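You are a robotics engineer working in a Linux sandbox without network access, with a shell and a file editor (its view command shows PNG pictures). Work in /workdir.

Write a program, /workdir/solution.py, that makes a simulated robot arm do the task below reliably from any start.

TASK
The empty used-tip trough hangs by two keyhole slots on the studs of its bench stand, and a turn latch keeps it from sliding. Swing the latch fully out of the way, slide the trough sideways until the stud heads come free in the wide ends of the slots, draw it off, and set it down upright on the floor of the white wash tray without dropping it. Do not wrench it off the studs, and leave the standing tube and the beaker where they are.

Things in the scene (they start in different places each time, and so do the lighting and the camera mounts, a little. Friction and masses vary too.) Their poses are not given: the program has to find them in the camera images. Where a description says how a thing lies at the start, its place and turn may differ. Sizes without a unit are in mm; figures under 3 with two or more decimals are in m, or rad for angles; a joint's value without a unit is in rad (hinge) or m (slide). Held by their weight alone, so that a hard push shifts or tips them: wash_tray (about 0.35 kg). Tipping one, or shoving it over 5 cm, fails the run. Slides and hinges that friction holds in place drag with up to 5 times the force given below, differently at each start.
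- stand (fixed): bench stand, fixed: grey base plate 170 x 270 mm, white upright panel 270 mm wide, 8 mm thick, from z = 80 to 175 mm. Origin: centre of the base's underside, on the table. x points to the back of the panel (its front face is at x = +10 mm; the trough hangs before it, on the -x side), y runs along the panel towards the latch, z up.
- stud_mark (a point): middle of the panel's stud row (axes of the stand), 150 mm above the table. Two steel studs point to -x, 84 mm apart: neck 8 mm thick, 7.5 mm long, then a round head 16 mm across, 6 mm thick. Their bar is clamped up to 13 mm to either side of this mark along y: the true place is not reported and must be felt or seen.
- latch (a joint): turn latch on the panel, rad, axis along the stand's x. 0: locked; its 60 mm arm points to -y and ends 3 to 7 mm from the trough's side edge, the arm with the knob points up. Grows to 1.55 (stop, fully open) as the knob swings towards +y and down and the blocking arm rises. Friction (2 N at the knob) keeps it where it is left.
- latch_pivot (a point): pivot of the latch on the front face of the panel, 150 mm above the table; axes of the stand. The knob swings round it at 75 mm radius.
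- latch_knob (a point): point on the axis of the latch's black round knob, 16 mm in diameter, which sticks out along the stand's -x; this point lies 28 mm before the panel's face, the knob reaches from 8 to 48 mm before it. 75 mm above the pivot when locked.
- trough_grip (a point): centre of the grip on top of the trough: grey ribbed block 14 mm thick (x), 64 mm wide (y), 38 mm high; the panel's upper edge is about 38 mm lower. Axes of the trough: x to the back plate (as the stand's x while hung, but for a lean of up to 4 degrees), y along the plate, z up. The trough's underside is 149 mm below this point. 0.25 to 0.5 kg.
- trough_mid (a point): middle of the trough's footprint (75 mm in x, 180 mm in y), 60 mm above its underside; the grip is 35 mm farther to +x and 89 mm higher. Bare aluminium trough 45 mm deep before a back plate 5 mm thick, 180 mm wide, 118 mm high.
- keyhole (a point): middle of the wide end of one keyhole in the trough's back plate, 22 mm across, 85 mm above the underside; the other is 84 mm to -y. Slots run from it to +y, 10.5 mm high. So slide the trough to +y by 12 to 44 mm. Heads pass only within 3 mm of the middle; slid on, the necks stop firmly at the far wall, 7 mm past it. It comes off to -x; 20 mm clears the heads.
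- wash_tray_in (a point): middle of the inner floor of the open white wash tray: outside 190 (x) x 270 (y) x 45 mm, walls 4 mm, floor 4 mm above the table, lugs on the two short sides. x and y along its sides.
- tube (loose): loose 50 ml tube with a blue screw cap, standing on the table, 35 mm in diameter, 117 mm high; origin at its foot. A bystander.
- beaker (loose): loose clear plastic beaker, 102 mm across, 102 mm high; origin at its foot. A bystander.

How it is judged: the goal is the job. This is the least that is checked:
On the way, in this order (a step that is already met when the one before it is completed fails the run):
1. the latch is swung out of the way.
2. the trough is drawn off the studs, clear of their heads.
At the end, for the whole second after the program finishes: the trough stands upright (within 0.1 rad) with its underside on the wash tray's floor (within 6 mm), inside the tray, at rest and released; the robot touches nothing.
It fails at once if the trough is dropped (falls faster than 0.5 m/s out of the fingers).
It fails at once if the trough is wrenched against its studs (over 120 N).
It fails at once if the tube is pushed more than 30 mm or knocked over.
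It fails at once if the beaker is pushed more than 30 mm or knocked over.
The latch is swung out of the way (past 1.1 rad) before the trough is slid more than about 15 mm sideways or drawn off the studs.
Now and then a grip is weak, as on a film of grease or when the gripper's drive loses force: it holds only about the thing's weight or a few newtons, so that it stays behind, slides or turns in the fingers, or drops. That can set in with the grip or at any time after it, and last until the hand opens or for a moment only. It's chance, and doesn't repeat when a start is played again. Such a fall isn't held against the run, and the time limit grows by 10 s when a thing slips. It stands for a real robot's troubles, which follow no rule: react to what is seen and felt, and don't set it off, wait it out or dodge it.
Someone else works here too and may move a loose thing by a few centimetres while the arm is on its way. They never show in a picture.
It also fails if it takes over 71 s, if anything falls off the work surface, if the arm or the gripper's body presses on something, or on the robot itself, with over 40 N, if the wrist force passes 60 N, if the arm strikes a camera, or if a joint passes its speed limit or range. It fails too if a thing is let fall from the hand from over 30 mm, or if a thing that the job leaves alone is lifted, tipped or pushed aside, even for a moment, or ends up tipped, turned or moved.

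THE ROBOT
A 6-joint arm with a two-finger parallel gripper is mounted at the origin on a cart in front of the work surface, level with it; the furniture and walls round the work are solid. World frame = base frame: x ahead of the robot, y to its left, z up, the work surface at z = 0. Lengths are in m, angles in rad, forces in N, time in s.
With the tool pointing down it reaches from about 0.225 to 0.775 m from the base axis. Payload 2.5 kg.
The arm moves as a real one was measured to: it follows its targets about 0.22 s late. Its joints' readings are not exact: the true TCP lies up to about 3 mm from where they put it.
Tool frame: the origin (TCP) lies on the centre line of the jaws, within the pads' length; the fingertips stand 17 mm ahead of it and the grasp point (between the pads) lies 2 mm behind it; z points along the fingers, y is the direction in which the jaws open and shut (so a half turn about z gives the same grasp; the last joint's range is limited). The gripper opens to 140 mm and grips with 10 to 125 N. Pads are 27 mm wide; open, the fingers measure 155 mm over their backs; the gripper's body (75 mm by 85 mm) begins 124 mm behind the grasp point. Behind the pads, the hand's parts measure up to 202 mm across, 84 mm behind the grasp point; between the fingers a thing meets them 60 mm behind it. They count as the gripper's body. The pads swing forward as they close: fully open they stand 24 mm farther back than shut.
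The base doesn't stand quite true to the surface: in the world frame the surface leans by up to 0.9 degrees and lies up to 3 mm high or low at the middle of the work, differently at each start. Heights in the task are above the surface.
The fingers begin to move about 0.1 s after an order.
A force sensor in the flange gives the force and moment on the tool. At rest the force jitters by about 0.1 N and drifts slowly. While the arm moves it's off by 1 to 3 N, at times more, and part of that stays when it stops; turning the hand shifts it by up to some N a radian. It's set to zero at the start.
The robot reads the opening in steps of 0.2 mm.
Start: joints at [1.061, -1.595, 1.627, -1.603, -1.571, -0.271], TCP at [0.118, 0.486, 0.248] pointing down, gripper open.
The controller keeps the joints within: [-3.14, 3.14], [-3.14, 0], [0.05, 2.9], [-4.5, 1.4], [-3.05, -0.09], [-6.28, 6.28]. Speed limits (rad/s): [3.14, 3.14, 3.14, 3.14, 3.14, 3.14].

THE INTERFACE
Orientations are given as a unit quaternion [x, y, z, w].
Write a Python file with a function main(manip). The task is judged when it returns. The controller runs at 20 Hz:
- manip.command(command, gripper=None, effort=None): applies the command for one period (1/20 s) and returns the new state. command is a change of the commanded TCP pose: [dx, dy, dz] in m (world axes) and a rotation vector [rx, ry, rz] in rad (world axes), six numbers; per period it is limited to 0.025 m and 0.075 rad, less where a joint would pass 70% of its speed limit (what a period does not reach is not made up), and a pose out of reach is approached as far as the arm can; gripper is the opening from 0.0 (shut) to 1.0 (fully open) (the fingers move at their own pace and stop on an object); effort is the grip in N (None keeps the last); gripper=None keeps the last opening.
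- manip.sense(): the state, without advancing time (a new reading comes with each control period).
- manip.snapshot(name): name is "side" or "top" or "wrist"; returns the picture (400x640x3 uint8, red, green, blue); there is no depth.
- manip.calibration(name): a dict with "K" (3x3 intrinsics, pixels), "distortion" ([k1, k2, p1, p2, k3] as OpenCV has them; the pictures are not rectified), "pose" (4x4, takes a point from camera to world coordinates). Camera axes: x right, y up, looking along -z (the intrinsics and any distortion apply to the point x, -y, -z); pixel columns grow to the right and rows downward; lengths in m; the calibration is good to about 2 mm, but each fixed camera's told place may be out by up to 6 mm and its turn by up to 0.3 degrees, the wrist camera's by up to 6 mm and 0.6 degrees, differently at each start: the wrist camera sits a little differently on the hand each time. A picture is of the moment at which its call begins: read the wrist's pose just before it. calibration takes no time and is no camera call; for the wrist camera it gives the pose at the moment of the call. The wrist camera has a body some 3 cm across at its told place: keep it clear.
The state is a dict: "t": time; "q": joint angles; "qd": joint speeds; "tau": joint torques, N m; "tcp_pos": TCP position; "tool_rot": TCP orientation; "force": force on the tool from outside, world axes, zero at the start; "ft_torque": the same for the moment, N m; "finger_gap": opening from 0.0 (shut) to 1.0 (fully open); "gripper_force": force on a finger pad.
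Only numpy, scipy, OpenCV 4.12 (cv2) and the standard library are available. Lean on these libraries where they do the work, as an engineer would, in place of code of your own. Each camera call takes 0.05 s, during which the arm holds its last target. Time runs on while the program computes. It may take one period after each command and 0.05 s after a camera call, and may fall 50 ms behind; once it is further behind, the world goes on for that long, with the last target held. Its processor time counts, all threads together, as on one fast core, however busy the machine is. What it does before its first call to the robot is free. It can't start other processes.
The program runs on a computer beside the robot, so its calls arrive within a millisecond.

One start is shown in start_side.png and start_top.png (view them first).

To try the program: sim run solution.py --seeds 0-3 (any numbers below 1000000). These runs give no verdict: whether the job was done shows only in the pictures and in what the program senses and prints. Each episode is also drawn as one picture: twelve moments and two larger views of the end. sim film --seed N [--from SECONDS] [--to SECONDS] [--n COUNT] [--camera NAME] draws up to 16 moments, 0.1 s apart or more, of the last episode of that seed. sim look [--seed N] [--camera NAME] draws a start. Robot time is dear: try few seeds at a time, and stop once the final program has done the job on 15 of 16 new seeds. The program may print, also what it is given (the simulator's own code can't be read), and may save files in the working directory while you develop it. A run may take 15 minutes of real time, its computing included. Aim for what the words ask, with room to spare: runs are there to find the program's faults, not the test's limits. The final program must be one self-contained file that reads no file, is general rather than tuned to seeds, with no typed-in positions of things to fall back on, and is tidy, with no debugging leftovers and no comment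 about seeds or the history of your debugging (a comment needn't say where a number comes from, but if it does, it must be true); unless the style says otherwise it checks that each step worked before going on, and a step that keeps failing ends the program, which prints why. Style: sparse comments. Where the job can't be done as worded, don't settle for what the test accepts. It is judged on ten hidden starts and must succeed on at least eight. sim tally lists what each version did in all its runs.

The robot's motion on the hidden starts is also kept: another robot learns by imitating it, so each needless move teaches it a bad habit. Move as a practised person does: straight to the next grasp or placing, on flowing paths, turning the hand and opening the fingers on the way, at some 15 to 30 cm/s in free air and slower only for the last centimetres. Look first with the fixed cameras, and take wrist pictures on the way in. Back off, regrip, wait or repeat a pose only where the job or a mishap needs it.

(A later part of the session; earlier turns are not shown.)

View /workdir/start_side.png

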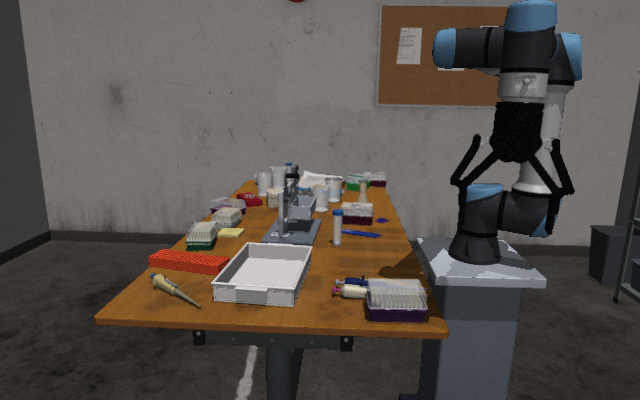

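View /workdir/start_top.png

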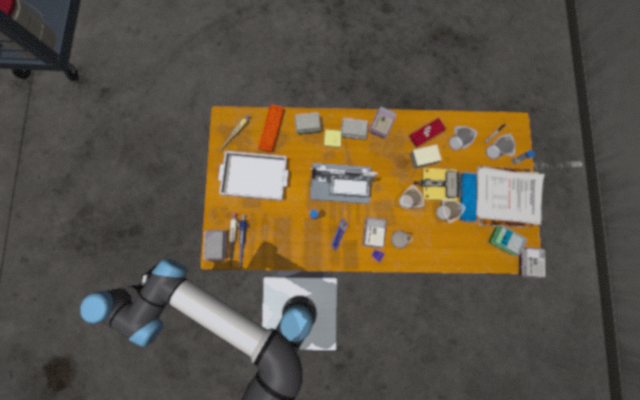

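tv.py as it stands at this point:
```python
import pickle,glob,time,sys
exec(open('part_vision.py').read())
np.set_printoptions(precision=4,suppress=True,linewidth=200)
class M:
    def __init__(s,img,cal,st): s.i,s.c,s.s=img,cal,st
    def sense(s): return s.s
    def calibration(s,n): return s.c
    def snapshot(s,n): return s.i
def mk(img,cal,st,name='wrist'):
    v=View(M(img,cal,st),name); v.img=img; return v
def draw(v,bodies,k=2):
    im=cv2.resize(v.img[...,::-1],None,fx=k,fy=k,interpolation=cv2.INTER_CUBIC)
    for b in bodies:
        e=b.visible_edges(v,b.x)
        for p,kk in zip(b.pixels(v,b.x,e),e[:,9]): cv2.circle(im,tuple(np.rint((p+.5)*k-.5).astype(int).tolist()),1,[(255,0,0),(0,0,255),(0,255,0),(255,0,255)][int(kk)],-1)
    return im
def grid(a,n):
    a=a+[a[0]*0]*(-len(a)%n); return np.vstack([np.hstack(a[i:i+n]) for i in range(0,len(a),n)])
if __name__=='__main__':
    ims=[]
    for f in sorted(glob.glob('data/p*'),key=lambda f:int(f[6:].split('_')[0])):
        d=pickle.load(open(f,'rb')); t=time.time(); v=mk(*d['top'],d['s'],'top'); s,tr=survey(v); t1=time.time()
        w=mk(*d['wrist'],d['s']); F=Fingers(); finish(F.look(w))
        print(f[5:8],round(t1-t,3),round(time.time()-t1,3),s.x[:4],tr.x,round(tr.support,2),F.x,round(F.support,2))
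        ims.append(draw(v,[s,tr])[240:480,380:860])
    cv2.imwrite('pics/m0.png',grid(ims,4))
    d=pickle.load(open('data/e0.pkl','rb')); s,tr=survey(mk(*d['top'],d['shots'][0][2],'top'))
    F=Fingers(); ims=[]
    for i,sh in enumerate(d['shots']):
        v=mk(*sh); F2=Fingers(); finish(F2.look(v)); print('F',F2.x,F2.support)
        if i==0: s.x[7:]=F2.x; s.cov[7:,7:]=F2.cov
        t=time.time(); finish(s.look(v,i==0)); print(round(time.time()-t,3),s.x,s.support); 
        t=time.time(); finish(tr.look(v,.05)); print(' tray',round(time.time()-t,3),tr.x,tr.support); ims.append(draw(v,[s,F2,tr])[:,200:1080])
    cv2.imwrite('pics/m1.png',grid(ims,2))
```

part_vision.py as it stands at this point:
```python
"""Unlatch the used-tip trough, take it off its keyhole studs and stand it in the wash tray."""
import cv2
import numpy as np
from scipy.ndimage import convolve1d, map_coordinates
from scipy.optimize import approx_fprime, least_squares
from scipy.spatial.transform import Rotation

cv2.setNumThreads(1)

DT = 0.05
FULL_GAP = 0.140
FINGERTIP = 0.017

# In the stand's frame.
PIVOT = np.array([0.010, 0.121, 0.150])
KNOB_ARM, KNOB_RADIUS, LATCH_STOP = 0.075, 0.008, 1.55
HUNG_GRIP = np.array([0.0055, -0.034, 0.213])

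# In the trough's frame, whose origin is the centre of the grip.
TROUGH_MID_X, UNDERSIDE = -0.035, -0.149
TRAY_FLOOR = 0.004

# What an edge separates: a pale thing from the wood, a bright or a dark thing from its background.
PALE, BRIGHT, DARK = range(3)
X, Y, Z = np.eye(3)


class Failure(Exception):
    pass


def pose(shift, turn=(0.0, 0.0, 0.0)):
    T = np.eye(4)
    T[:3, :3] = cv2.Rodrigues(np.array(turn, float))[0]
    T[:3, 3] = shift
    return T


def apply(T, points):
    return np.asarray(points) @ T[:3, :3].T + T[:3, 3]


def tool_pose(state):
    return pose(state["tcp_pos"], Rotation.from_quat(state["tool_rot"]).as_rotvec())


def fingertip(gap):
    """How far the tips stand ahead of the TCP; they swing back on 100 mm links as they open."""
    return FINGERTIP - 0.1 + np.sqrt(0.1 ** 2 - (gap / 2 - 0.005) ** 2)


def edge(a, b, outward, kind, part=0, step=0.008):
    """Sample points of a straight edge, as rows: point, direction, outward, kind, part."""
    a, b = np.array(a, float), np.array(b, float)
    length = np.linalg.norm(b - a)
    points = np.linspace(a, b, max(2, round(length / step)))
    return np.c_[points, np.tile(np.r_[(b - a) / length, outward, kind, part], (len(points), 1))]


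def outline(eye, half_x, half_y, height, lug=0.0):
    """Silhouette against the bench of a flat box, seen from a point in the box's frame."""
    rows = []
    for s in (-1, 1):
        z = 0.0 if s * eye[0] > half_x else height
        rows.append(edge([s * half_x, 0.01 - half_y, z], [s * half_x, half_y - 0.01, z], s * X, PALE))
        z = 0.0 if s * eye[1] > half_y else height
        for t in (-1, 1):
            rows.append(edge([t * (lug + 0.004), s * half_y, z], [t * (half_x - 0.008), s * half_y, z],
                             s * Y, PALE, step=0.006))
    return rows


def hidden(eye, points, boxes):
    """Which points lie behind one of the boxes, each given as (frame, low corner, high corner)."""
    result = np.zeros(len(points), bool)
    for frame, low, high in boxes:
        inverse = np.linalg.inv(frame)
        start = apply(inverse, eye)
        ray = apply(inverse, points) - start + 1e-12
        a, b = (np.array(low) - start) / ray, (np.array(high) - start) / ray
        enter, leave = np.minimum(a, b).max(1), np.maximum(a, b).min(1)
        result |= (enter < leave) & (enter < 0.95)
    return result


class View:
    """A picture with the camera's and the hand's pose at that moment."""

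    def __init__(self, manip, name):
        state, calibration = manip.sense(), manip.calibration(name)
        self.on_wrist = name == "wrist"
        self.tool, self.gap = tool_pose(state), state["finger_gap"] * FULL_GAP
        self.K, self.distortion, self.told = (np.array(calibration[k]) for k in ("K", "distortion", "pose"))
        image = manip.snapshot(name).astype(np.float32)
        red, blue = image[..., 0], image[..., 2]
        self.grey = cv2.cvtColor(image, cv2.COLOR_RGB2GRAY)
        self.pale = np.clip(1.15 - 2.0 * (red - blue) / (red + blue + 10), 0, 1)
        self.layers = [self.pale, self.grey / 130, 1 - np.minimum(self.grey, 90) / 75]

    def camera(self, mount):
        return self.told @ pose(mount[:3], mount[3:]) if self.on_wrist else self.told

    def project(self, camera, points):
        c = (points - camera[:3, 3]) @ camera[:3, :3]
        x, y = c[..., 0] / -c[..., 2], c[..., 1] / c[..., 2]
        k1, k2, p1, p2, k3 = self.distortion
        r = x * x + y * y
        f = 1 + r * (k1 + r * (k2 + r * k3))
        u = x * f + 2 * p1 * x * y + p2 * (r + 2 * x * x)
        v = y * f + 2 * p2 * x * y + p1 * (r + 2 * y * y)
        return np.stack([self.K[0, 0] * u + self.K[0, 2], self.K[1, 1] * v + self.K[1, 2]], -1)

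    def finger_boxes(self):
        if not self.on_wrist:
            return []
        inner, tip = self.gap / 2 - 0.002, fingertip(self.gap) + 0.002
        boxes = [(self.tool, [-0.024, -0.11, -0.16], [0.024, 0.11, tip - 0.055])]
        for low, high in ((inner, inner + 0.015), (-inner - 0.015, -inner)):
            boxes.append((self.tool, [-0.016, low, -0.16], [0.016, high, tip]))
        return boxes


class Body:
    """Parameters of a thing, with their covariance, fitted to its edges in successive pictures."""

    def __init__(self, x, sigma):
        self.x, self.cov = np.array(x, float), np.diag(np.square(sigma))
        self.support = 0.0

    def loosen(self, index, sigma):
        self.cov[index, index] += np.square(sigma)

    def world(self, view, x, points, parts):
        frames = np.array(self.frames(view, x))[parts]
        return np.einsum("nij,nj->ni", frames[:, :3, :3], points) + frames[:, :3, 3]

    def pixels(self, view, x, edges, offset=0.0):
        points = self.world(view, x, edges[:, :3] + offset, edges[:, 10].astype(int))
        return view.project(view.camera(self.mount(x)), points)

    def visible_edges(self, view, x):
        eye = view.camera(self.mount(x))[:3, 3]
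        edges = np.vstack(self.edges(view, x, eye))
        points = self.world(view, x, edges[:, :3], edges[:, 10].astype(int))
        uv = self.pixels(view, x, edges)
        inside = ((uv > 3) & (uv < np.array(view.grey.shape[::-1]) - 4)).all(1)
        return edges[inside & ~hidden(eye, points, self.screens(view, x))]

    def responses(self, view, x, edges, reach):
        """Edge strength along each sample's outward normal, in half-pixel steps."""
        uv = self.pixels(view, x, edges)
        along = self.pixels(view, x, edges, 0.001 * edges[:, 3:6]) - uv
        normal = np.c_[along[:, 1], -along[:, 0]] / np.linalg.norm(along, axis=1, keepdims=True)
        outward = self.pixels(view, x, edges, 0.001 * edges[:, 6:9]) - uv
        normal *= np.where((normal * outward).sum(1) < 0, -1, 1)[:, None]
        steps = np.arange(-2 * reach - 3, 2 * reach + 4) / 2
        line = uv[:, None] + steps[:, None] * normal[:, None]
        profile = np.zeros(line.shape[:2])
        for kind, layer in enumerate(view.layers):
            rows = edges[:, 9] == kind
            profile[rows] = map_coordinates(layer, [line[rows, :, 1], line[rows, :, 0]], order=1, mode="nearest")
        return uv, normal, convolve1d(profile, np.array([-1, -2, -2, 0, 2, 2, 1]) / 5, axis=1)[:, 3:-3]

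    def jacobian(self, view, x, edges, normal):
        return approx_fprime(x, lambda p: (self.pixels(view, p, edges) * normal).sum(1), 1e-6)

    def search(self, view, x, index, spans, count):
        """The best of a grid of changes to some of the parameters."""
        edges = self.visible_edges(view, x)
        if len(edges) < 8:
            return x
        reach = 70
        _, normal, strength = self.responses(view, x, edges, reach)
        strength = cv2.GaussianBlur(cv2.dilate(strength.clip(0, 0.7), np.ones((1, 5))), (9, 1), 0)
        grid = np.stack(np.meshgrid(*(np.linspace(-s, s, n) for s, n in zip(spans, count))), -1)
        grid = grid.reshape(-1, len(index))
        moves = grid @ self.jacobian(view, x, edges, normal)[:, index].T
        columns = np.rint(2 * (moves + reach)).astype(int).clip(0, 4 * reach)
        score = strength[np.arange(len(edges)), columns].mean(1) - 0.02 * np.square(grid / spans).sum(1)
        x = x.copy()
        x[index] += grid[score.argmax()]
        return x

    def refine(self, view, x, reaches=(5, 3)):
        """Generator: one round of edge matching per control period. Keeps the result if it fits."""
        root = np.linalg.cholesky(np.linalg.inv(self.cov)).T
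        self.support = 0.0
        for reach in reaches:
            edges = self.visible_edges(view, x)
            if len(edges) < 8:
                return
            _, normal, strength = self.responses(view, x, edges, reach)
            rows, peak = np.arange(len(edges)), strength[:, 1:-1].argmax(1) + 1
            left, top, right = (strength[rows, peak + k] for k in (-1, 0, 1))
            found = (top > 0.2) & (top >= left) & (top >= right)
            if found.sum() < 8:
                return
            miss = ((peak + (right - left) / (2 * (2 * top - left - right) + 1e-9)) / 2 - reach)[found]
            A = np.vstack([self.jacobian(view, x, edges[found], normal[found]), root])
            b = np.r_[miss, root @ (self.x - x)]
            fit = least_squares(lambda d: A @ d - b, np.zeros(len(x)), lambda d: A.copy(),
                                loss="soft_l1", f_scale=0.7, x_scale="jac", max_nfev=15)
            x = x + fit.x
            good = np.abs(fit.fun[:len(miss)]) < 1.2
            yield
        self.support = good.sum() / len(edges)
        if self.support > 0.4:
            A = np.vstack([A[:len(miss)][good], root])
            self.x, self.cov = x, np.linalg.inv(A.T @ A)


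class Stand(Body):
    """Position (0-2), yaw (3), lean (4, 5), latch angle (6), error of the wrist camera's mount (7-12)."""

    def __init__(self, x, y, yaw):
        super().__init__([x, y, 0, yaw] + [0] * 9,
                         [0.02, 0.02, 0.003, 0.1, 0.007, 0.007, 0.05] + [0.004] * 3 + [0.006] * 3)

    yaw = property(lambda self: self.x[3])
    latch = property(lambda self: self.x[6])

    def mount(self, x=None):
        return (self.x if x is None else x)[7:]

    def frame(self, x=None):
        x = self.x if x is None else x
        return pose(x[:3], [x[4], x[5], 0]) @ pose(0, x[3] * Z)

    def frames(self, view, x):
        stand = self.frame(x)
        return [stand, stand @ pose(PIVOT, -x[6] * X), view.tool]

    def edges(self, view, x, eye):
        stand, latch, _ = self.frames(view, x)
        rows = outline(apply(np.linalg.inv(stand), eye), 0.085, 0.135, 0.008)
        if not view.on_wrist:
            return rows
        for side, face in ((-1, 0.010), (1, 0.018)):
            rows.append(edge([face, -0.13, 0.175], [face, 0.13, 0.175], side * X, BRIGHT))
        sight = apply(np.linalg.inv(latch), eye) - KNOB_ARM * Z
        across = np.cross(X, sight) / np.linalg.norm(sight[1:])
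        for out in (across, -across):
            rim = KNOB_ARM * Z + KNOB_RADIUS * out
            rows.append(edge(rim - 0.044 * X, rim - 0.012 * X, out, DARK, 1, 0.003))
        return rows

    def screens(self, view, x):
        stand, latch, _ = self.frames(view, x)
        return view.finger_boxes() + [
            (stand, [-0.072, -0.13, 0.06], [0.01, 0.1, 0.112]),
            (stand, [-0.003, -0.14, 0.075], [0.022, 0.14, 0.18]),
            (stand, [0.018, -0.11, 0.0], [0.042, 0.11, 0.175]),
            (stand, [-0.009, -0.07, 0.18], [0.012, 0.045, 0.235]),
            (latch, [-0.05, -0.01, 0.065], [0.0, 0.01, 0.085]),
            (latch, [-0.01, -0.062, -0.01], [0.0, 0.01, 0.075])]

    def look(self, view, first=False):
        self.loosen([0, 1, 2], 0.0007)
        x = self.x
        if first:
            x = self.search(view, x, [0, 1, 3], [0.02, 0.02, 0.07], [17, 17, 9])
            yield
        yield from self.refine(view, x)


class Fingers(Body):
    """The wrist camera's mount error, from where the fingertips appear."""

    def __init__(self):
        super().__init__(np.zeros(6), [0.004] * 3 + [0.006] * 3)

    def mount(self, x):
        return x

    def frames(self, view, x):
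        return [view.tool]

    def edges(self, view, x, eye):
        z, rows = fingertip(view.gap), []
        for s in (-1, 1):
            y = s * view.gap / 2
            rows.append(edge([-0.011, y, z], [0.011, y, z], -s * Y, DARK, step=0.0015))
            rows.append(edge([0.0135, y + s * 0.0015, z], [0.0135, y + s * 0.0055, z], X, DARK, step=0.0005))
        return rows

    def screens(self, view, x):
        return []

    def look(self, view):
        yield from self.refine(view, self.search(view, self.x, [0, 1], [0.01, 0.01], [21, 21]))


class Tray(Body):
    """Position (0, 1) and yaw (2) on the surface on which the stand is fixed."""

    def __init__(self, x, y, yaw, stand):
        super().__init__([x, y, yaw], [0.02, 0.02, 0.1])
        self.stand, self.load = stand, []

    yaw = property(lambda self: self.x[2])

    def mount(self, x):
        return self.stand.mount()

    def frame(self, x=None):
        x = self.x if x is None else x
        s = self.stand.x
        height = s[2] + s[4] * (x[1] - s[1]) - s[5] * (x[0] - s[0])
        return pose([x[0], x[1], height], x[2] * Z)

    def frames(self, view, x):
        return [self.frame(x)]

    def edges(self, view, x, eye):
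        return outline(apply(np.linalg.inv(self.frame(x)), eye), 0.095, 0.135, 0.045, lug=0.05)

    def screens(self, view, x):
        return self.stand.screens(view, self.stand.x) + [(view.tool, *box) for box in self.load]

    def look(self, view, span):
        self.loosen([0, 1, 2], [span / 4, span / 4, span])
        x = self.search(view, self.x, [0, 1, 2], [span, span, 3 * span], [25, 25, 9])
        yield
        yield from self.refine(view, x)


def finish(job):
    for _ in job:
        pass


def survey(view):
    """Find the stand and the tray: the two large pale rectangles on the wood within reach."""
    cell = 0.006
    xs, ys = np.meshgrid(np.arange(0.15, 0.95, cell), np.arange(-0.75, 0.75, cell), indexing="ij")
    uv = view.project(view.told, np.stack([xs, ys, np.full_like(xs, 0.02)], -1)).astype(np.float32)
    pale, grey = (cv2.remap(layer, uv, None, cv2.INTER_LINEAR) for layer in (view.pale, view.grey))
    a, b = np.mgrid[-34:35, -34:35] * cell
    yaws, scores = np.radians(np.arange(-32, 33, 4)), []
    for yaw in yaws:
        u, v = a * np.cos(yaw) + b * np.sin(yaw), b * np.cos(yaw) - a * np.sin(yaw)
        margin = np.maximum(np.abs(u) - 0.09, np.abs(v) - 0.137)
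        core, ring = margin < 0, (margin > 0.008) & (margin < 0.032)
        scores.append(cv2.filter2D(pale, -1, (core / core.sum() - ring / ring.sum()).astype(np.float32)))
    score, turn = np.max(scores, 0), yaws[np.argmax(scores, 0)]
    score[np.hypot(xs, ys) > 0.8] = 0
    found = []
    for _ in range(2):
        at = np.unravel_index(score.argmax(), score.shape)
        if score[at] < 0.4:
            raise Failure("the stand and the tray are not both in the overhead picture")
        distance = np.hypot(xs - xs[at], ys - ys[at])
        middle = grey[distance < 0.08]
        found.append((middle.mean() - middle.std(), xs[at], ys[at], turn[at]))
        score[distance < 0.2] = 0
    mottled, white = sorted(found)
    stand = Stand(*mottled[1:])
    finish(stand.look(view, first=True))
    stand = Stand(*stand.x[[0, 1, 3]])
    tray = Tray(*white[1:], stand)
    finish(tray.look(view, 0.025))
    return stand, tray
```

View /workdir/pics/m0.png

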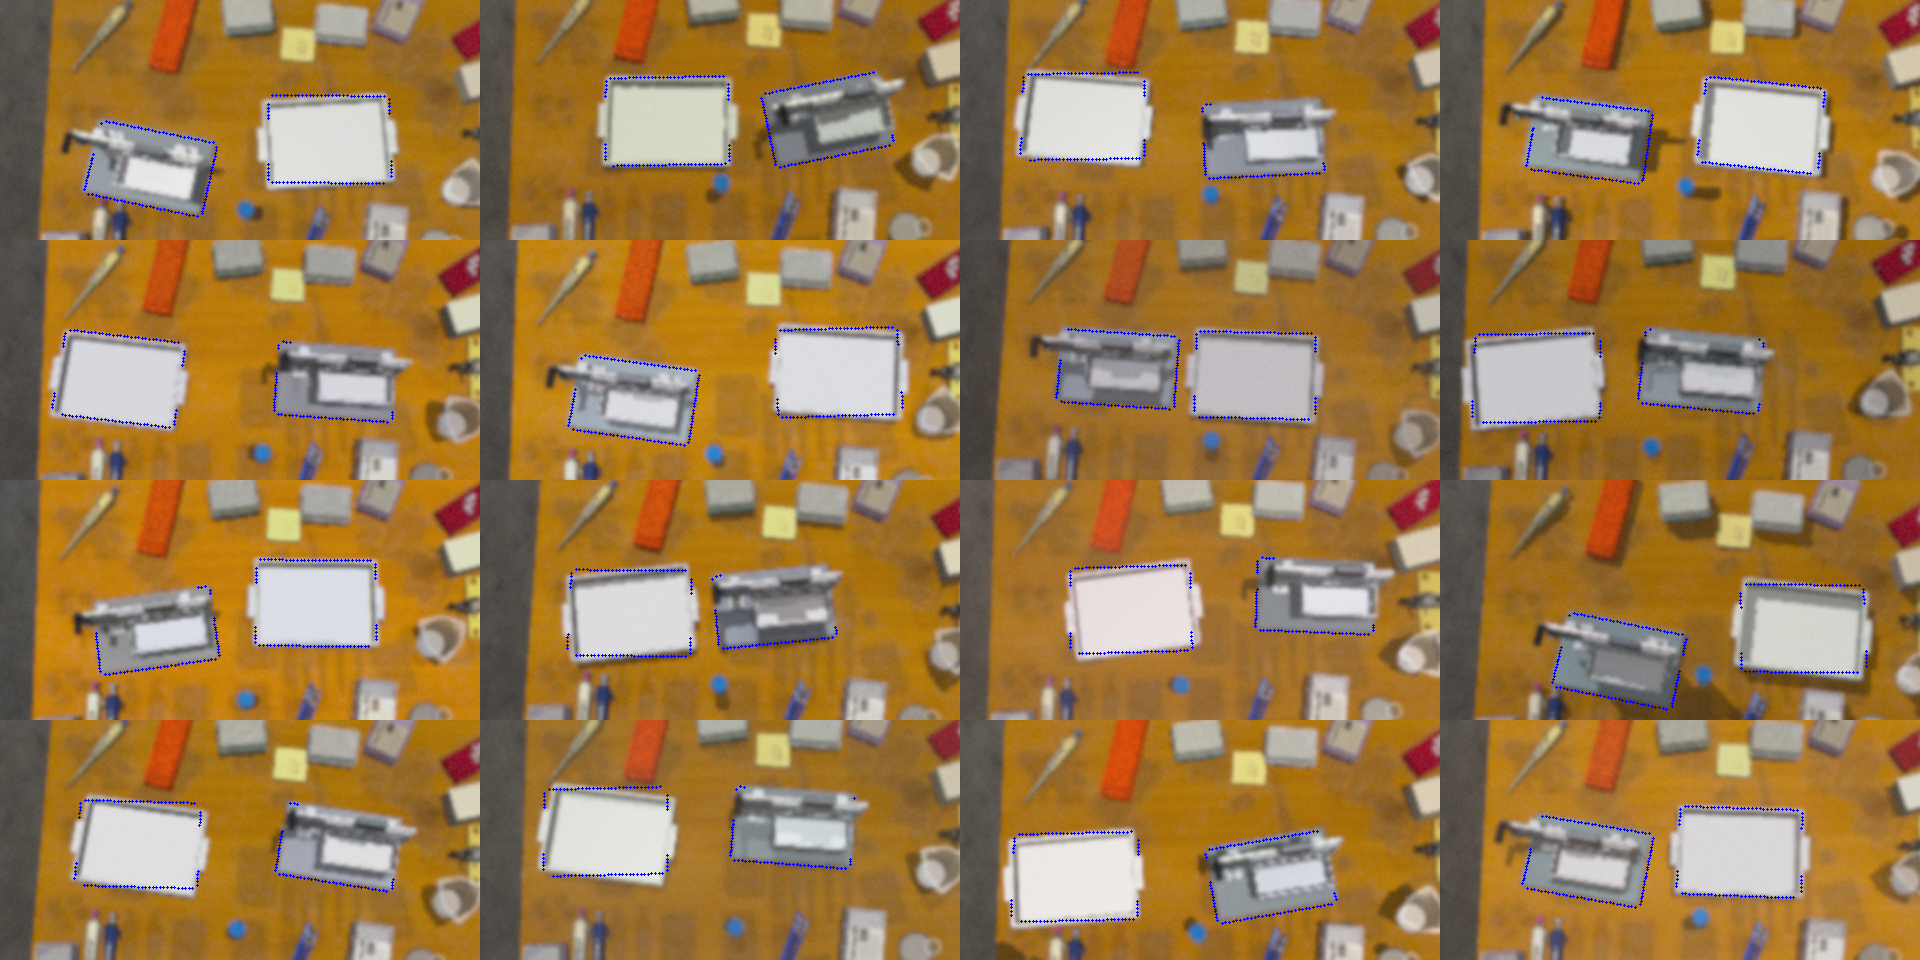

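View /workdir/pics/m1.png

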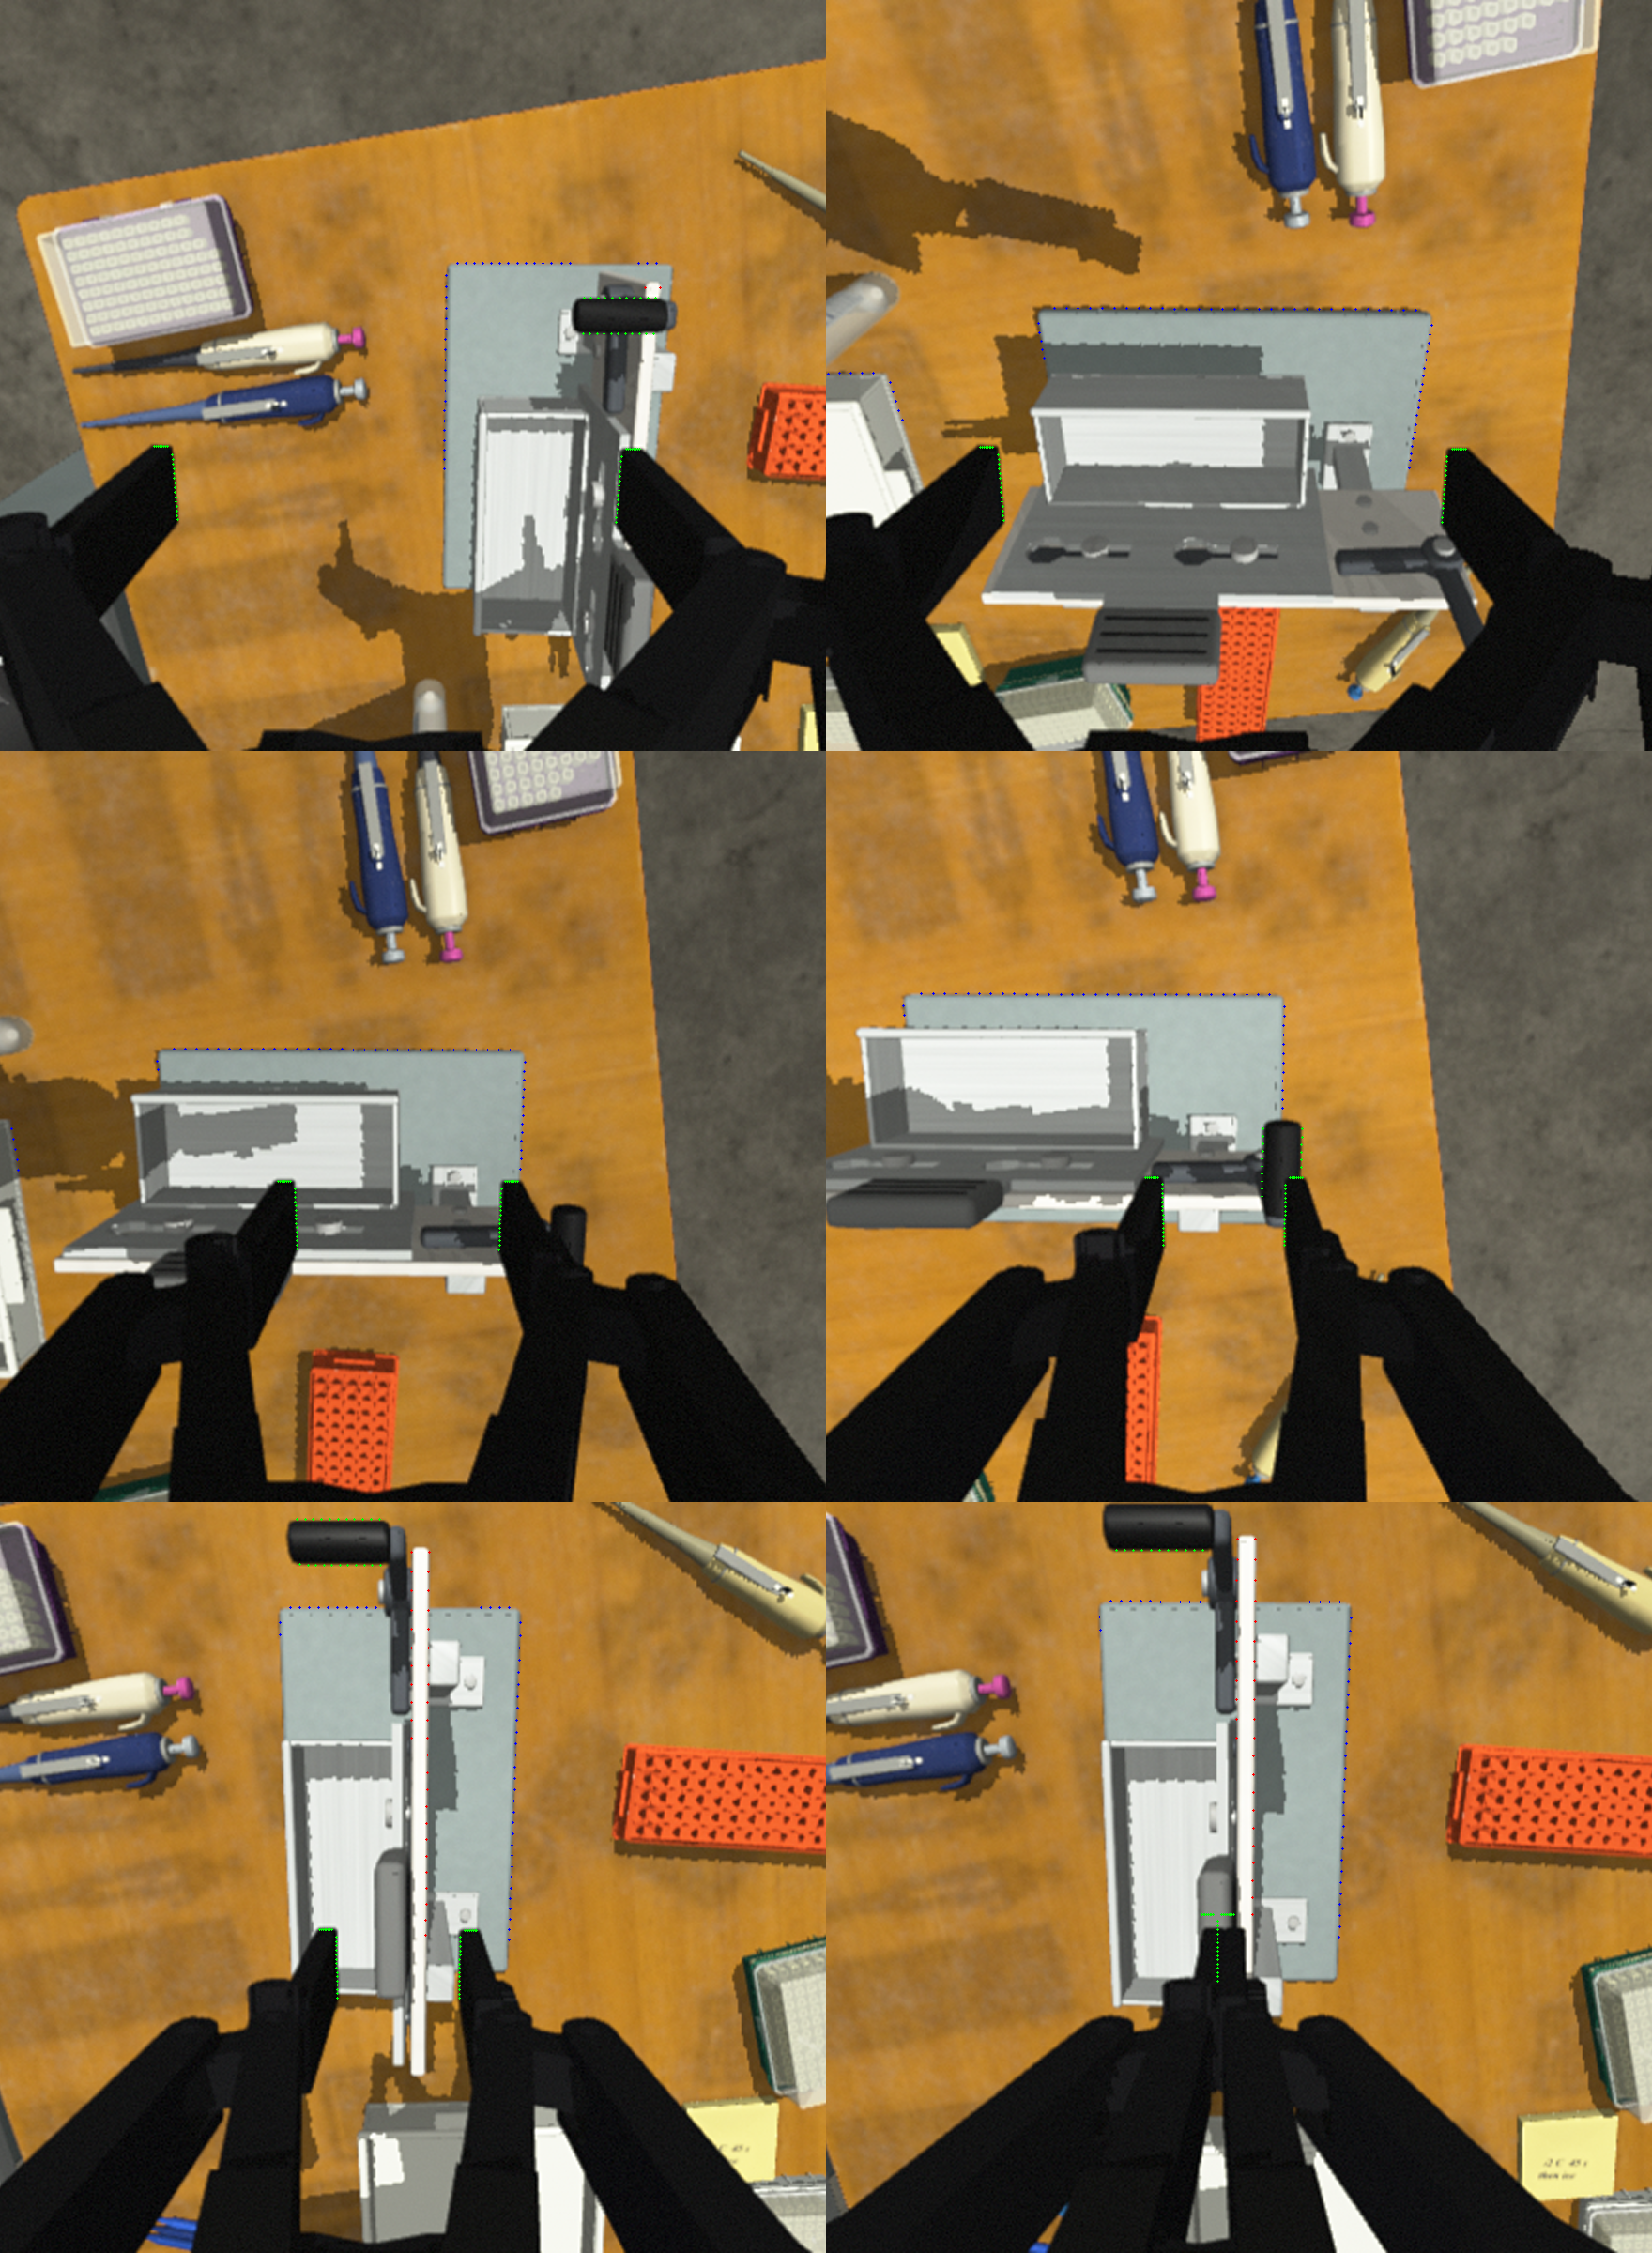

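```bash
cd /workdir; python3 - <<'E'
s=open('part_vision.py').read()
s=s.replace('''        boxes = [(self.tool, [-0.024, -0.11, -0.16], [0.024, 0.11, tip - 0.055])]
        for low, high in ((inner, inner + 0.015), (-inner - 0.015, -inner)):
            boxes.append((self.tool, [-0.016, low, -0.16], [0.016, high, tip]))
        return boxes
''','''        boxes = []
        for side in (self.tool, self.tool @ pose(0, np.pi * Z)):
            boxes += [(side, [-0.016, inner, -0.16], [0.016, inner + 0.013, tip]),
                      (side, [-0.020, inner, -0.16], [0.020, inner + 0.05, tip - 0.055])]
        return boxes

    def finger_edges(self, part):
        z, rows = fingertip(self.gap), []
        for s in (-1, 1):
            y = s * self.gap / 2
            rows += [edge([-0.011, y, z], [0.011, y, z], -s * Y, DARK, part, 0.002),
                     edge([0.0135, y + s * 0.0015, z], [0.0135, y + s * 0.0055, z], X, DARK, part, 0.0007)]
        return rows
''')
a=s.index('        z, rows = fingertip(view.gap), []'); b=s.index('    def screens',a)
s=s[:a]+'        return view.finger_edges(0)\n\n'+s[b:]
s=s.replace('''        return edges[inside & ~hidden(eye, points, self.screens(view, x))]''','''        on_hand = np.array([frame is view.tool for frame in self.frames(view, x)])[edges[:, 10].astype(int)]
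        return edges[inside & (on_hand | ~hidden(eye, points, self.screens(view, x)))]''')
s=s.replace('''DARK, 1, 0.003))
        return rows''','''DARK, 1, 0.003))
        return rows + view.finger_edges(2)''')
s=s.replace("< 1.2\n","< (1.2 if view.on_wrist else 2.5)\n")
s=s.replace("[span, span, 3 * span], [25, 25, 9]","[span, span, 0.2], [21, 21, 13]").replace("[span / 4, span / 4, span]","[span / 4, span / 4, 0.05]").replace("tray.look(view, 0.025)","tray.look(view, 0.04)")
s=s.replace('''            x = self.search(view, x, [0, 1, 3], [0.02, 0.02, 0.07], [17, 17, 9])''','''            x = self.search(view, x, [0, 1, 3], [0.02, 0.02, 0.07], [17, 17, 9])''')
open('part_vision.py','w').write(s)
E
cat > part_motion.py <<'E'


class Arm:
    """Keeps the commanded pose (x, y, z, yaw; the tool points down) and runs a vision job on the side."""

    def __init__(self, manip):
        self.manip, self.state = manip, manip.sense()
        heading = tool_pose(self.state)[:3, 0]
        self.target = np.r_[self.state["tcp_pos"], np.arctan2(heading[1], heading[0])]
        self.opening, self.effort = 1.0, None
        self.job = None
        self.forces, self.tare = [], np.zeros(3)

    position = property(lambda self: np.array(self.state["tcp_pos"]))
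    gap = property(lambda self: self.state["finger_gap"] * FULL_GAP)
    force = property(lambda self: np.array(self.state["force"]) - self.tare)

    def zero_force(self):
        self.tare = np.mean(self.forces[-3:], 0)

    def fingers(self, gap, effort=None):
        self.opening, self.effort = gap / FULL_GAP, effort

    def step(self, target=None):
        change = np.zeros(4) if target is None else target - self.target
        change /= max(1.0, np.linalg.norm(change[:3]) / 0.02, abs(change[3]) / 0.06)
        self.state = self.manip.command([*change[:3], 0, 0, change[3]], self.opening, self.effort)
        self.target = self.target + change
        self.forces.append(np.array(self.state["force"]))
        if self.job is not None and next(self.job, True):
            self.job = None

    def settle(self, within=0.001):
        for _ in range(12):
            if np.linalg.norm(self.position - self.target[:3]) < within:
                break
            self.step()

    def glide(self, route, speeds, blend=0.4):
        """Generator: flow through route(), which may change as pictures come in; yields the time left."""
        points = np.vstack([self.target, route()])
        legs = np.diff(points, axis=0)
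        times = np.maximum(np.linalg.norm(legs[:, :3], axis=1) / speeds, np.abs(legs[:, 3]) / TURN_RATE)
        times = np.r_[0, np.cumsum(times + 1e-6)]
        clock = np.arange(-blend / 2, times[-1] + blend / 2 + DT, DT)
        weights = np.array([np.interp(clock, times, row) for row in np.eye(len(points))])
        window = np.hanning(2 * round(blend / 2 / DT) + 3)[1:-1]
        weights = convolve1d(weights, window / window.sum(), axis=1, mode="nearest")
        last, index, before = len(clock) - 1, 0, self.state["t"] - DT
        while index < last or np.abs(points[-1] - self.target).max() > 1e-6:
            index = min(last, index + min(2, round((self.state["t"] - before) / DT)))
            before = self.state["t"]
            points[1:] += (0.35 if index < last else 1.0) * (route() - points[1:])
            self.step(weights[:, index] @ points if index < last else points[-1])
            yield (last - index) * DT

    def close(self, effort):
        self.fingers(0.0, effort)
        gaps = []
        while len(gaps) < 5 or (abs(gaps[-2] - gaps[-1]) > 0.0003 and len(gaps) < 30):
            self.step()
            gaps.append(self.gap)


TURN_RATE = 1.0


class Job:
    def __init__(self, manip):
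        self.manip = manip
        self.stand, self.tray = survey(View(manip, "top"))
        fingers = Fingers()
        finish(fingers.look(View(manip, "wrist")))
        self.stand.x[7:], self.stand.cov[7:, 7:] = fingers.x, fingers.cov
        self.arm = Arm(manip)
        self.stand_fits = 0

    def at(self, point, turn):
        return np.r_[apply(self.stand.frame(), point), self.stand.yaw + turn]

    def knob(self, angle):
        return PIVOT + [-0.031, KNOB_ARM * np.sin(angle), KNOB_ARM * np.cos(angle)]

    def watch_stand(self):
        def job(view):
            yield from self.stand.look(view, first=self.stand_fits == 0)
            self.stand_fits += self.stand.support > 0.6
            print('stand', round(self.arm.state['t'], 2), self.stand.x.round(4), round(self.stand.support, 2))
        if self.arm.job is None:
            self.arm.job = job(View(self.manip, "wrist"))

    def open_latch(self):
        arm, stand = self.arm, self.stand
        arm.fingers(0.05, 15)
        def route():
            knob = self.knob(stand.latch)
            return np.array([self.at(knob + [-0.01, 0.01, 0.075], 0), self.at(knob + 0.02 * Z, 0), self.at(knob + 0.003 * Z, 0)])
        for left in arm.glide(route, [0.28, 0.14, 0.07]):
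            if 0.4 < left and np.linalg.norm(arm.position[:2] - route()[0, :2]) < 0.14:
                self.watch_stand()
        arm.settle(0.002)
        arm.zero_force()
        arm.close(15)
        start = stand.latch
        arc = np.array([self.at(self.knob(a) + (0.003 - KNOB_RADIUS * (a - start)) * Z, 0) for a in np.linspace(start, LATCH_STOP, 16)[1:]])
        for _ in arm.glide(lambda: arc, 0.09, 0.3):
            pass
        arm.settle()
        arm.fingers(0.045)
        for _ in range(4):
            arm.step()
        stand.x[6] = LATCH_STOP
        stand.loosen([6], 0.1)

    def take(self):
        arm, stand = self.arm, self.stand
        def route():
            knob = self.knob(LATCH_STOP)
            return np.array([self.at(knob + 0.04 * Z, 0), self.at([-0.02, 0.165, 0.265], 0.4),
                             self.at(HUNG_GRIP + 0.06 * Z, np.pi / 2), self.at(HUNG_GRIP + 0.015 * Z, np.pi / 2), self.at(HUNG_GRIP - 0.007 * Z, np.pi / 2)])
        for left in arm.glide(route, [0.2, 0.25, 0.25, 0.14, 0.07]):
            if 0.4 < left and arm.position[2] > 0.19:
                self.watch_stand()
        arm.settle()
        arm.zero_force()
        View(self.manip, "wrist")
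        arm.close(20)
        arm.fingers(0, 70)
        R = stand.frame()[:3, :3]
        for _ in range(10):
            arm.step()
        View(self.manip, "wrist")
        p0 = arm.position
        for i in range(100):
            f = R.T @ arm.force
            if f[1] < -8:
                break
            arm.step(arm.target + np.r_[R @ [np.clip(f[0] * 2e-5, -3e-4, 3e-4), 0.0007, np.clip((f[2] + 3.7) * 2e-5, -3e-4, 3e-4)], 0])
        print('wall', R.T @ (arm.position - p0), arm.state['t'])
        ahead = (R.T @ (arm.target[:3] - arm.position))[1]
        arm.step(arm.target - np.r_[R[:, 1] * (ahead + 0.0075), 0])
        for _ in range(8):
            arm.step()
        View(self.manip, "wrist")
        for i in range(20):
            arm.step(arm.target - np.r_[R[:, 0] * 0.0012, 0])
            if (R.T @ arm.force)[0] > 15:
                raise Failure('blocked')
        arm.settle()
        View(self.manip, "wrist")
        here = arm.target.copy()
        def route():
            p = np.r_[apply(self.tray.frame(), [0.035, 0, 0.004 + 0.142]), self.tray.yaw + np.pi / 2]
            return np.array([np.r_[here[:2], 0.37, here[3]], np.r_[p[:2], 0.37, p[3]], p + [0, 0, 0.012, 0]])
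        for i, left in enumerate(arm.glide(route, 0.22, 0.6)):
            if i % 5 == 0:
                View(self.manip, "wrist")
        arm.settle(0.003)
        arm.zero_force()
        for i in range(40):
            arm.step(arm.target - [0, 0, 0.0008, 0])
            if arm.force[2] > 3:
                break
        arm.step(np.r_[arm.position, arm.target[3]])
        for _ in range(3):
            arm.step()
        arm.fingers(0.05)
        for _ in range(5):
            arm.step()
        up = arm.target + [0, 0, 0.09, 0]
        finish(arm.glide(lambda: up[None], 0.2))
        arm.settle()
        View(self.manip, "wrist")
        View(self.manip, "top")


def main(manip):
    try:
        job = Job(manip)
        job.open_latch()
        job.take()
    except Failure as reason:
        print("Stopped:", reason)
E
cat > harness.py <<'E'

import pickle as _pk
_main=main
class _Log:
    def __init__(s,m): s.m=m; s.log=[]; s.shots=[]
    def sense(s): return s.m.sense()
    def calibration(s,n): return s.m.calibration(n)
    def command(s,c,g=None,e=None):
        r=s.m.command(c,g,e); s.log.append((np.array(c),g,e,r)); return r
    def snapshot(s,n):
        st,c=s.m.sense(),s.m.calibration(n); i=s.m.snapshot(n); s.shots.append((i,c,st,n)); return i
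def main(m):
    np.set_printoptions(precision=4,suppress=True,linewidth=200)
    L=_Log(m)
    try: _main(L)
    finally:
        name='r%d'%(int(L.shots[0][1]['pose'][0,3]*1e7)%100000); print('log',name)
        _pk.dump(dict(log=L.log,shots=L.shots),open('/workdir/data/%s.pkl'%name,'wb'))
E
cat > pl.py <<'E'
import sys,pickle,numpy as np
np.set_printoptions(precision=1,suppress=True,linewidth=200,floatmode='fixed')
d=pickle.load(open('data/%s.pkl'%sys.argv[1],'rb')); t0,t1=map(float,sys.argv[2:4]); a=float(sys.argv[4]); k=int(sys.argv[5]) if len(sys.argv)>5 else 1
R=np.array([[np.cos(a),np.sin(a),0],[-np.sin(a),np.cos(a),0],[0,0,1]])
p=d['shots'][0][2]['tcp_pos'].copy()
for i,(c,g,e,s) in enumerate(d['log']):
    p=p+c[:3]
    if t0<=s['t']<=t1 and i%k==0: print('%.2f'%s['t'],R@s['tcp_pos']*1000,R@(p-s['tcp_pos'])*1000,'F',R@s['force'],'M',R@s['ft_torque']*10,'gap %.1f %.0f'%(s['finger_gap']*140,s['gripper_force']))
E
cat > run.sh <<'E'
cat part_vision.py part_motion.py > solution.py; cat solution.py harness.py > dev.py; sim run dev.py --seeds $1
E
OMP_NUM_THREADS=1 python3 tv.py | head -16;  sh run.sh 2
```

```text
p0_ 0.079 0.007 [ 0.5009  0.1954  0.     -0.2011] [ 0.5587 -0.2007  0.0614] 1.0 [-0.0022  0.0045 -0.0024  0.0008  0.0004 -0.0036] 1.0
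p1_ 0.066 0.008 [ 0.5714 -0.2677  0.      0.1791] [ 0.5684  0.0904 -0.0297] 1.0 [ 0.0028  0.0036 -0.0016  0.0011 -0.0011 -0.0004] 0.65
p2_ 0.062 0.007 [ 0.5461 -0.1614  0.      0.0331] [ 0.5961  0.2452 -0.0972] 1.0 [-0.001   0.0014 -0.0043  0.0005  0.0004  0.001 ] 1.0
p3_ 0.066 0.008 [ 0.5581  0.1905  0.     -0.1638] [ 0.5709 -0.203  -0.1374] 1.0 [-0.0022  0.005   0.0006  0.0006  0.001   0.0056] 1.0
p4_ 0.06 0.007 [ 0.5503 -0.2403  0.     -0.0928] [ 0.5591  0.2533 -0.1403] 1.0 [-0.0025 -0.0036 -0.0004 -0.0013  0.0009  0.0033] 1.0
p5_ 0.065 0.007 [ 0.5312  0.1631  0.     -0.1703] [ 0.5752 -0.2961 -0.1008] 1.0 [-0.001  -0.0012  0.0025 -0.0009  0.     -0.0034] 1.0
p6_ 0.064 0.006 [ 0.564   0.1651  0.     -0.0439] [ 0.5501 -0.1486 -0.0452] 1.0 [-0.004   0.0029 -0.001   0.0006  0.0006 -0.0041] 0.62
p7_ 0.058 0.007 [ 0.5606 -0.094   0.     -0.1097] [0.5449 0.2759 0.0861] 0.99 [ 0.0002  0.0016 -0.0026  0.0006 -0.0005 -0.0034] 1.0
p8_ 0.06 0.007 [0.5432 0.1612 0.     0.1152] [ 0.5926 -0.2035 -0.037 ] 1.0 [ 0.0003  0.0026 -0.0023  0.0009 -0.      0.0081] 1.0
p9_ 0.057 0.007 [ 0.5922 -0.123   0.      0.1088] [0.5687 0.2039 0.1231] 1.0 [-0.0036  0.001  -0.003   0.0003  0.0011  0.0025] 1.0
p10 0.058 0.007 [ 0.6004 -0.3093  0.     -0.0705] [0.5748 0.1095 0.1033] 0.99 [ 0.0028  0.0032  0.0021  0.0008 -0.0012 -0.0025] 1.0
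p11 0.062 0.007 [ 0.4719  0.1183  0.     -0.1897] [ 0.5436 -0.2869 -0.107 ] 1.0 [-0.0034  0.0051  0.0018  0.0005  0.0013  0.0047] 1.0
p12 0.058 0.009 [ 0.593  -0.2489  0.     -0.1352] [ 0.5777  0.207  -0.1143] 1.0 [ 0.0015  0.0007 -0.0006  0.0003 -0.0006  0.002 ] 0.59
p13 0.06 0.011 [ 0.6105 -0.1755  0.     -0.0999] [ 0.5997  0.2423 -0.1499] 1.0 [-0.0044  0.0015 -0.0041  0.0005  0.0013  0.0028] 1.0
p14 0.061 0.008 [ 0.5286 -0.1701  0.      0.1511] [0.5306 0.2688 0.0634] 0.99 [-0.0021  0.0033 -0.0019  0.0009  0.0008  0.003 ] 1.0
p15 0.059 0.007 [ 0.5526  0.1997  0.     -0.183 ] [ 0.5652 -0.1421 -0.0474] 1.0 [ 0.0059  0.0019 -0.0012  0.0008 -0.0015 -0.0011] 0.62
seed 2: ran (14.45 s)
  peaks (forces smoothed over 0.04 s; joint_speed as a share of its limit): {'wrist_N': 53.28, 'joint_speed': 0.4}
  printed:
    stand 1.95 [ 0.5605  0.1964  0.0043 -0.1574 -0.0003 -0.0032  0.0277 -0.0018  0.0052  0.0001 -0.0004  0.0027  0.0061] 0.93
    stand 2.15 [ 0.5607  0.1958  0.0042 -0.1579 -0.0003 -0.0044  0.0262 -0.0021  0.005  -0.0002 -0.      0.0017  0.0053] 0.9
    stand 2.35 [ 0.5611  0.1961  0.0031 -0.1569 -0.0009 -0.0048  0.0179 -0.0018  0.0046 -0.0003  0.0016  0.0026  0.0051] 0.95
    stand 2.55 [ 0.5609  0.1962  0.0023 -0.1564 -0.0013 -0.0048  0.0135 -0.0017  0.0045 -0.0004  0.0021  0.0034  0.005 ] 0.97
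    stand 6.7 [ 0.5613  0.1947  0.0036 -0.155   0.0125 -0.0056  1.6596 -0.0019  0.0043 -0.0006  0.0028  0.0025  0.005 ] 0.96
    stand 6.9 [ 0.5615  0.1952  0.0038 -0.1543  0.0116 -0.0054  1.675  -0.002   0.0043 -0.0007  0.003   0.0021  0.0049] 0.99
    stand 7.1 [ 0.5616  0.1951  0.0041 -0.1531  0.0106 -0.0051  1.6989 -0.0022  0.0042 -0.0009  0.0032  0.0012  0.0048] 1.0
    stand 7.3 [ 0.5613  0.1951  0.0043 -0.1528  0.0095 -0.0049  1.7095 -0.0024  0.0042 -0.001   0.0032  0.0004  0.0045] 0.96
    stand 7.5 [ 0.5612  0.1955  0.0043 -0.1527  0.0091 -0.0052  1.714  -0.0024  0.0042 -0.0011  0.0035  0.0003  0.0044] 1.0
    stand 7.7 [ 0.5611  0.196   0.0042 -0.1526  0.0089 -0.0057  1.7145 -0.0024  0.004  -0.0012  0.004   0.0004  0.0044] 0.98
    stand 7.9 [ 0.5608  0.1963  0.0043 -0.1526  0.0092 -0.0061  1.6908 -0.0024  0.004  -0.0013  0.0042  0.      0.0043] 0.98
    stand 8.1 [ 0.5605  0.1965  0.0046 -0.1524  0.0101 -0.0067  1.663  -0.0025  0.0039 -0.0013  0.0046 -0.0002  0.0044] 0.99
    stand 8.3 [ 0.56    0.1964  0.0043 -0.1524  0.0102 -0.0072  1.6624 -0.0025  0.0038 -0.0014  0.0051 -0.      0.0042] 0.98
    stand 8.5 [ 0.5599  0.1967  0.0036 -0.1527  0.0105 -0.0075  1.661  -0.0024  0.0037 -0.0014  0.0055  0.0002  0.0042] 0.97
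    wall [-0.0004  0.0303  0.0007] 12.3
    Stopped: blocked
    log r75204
seed 2 drawn, picture: /workdir/pics/film_18_2.png
1 run
```

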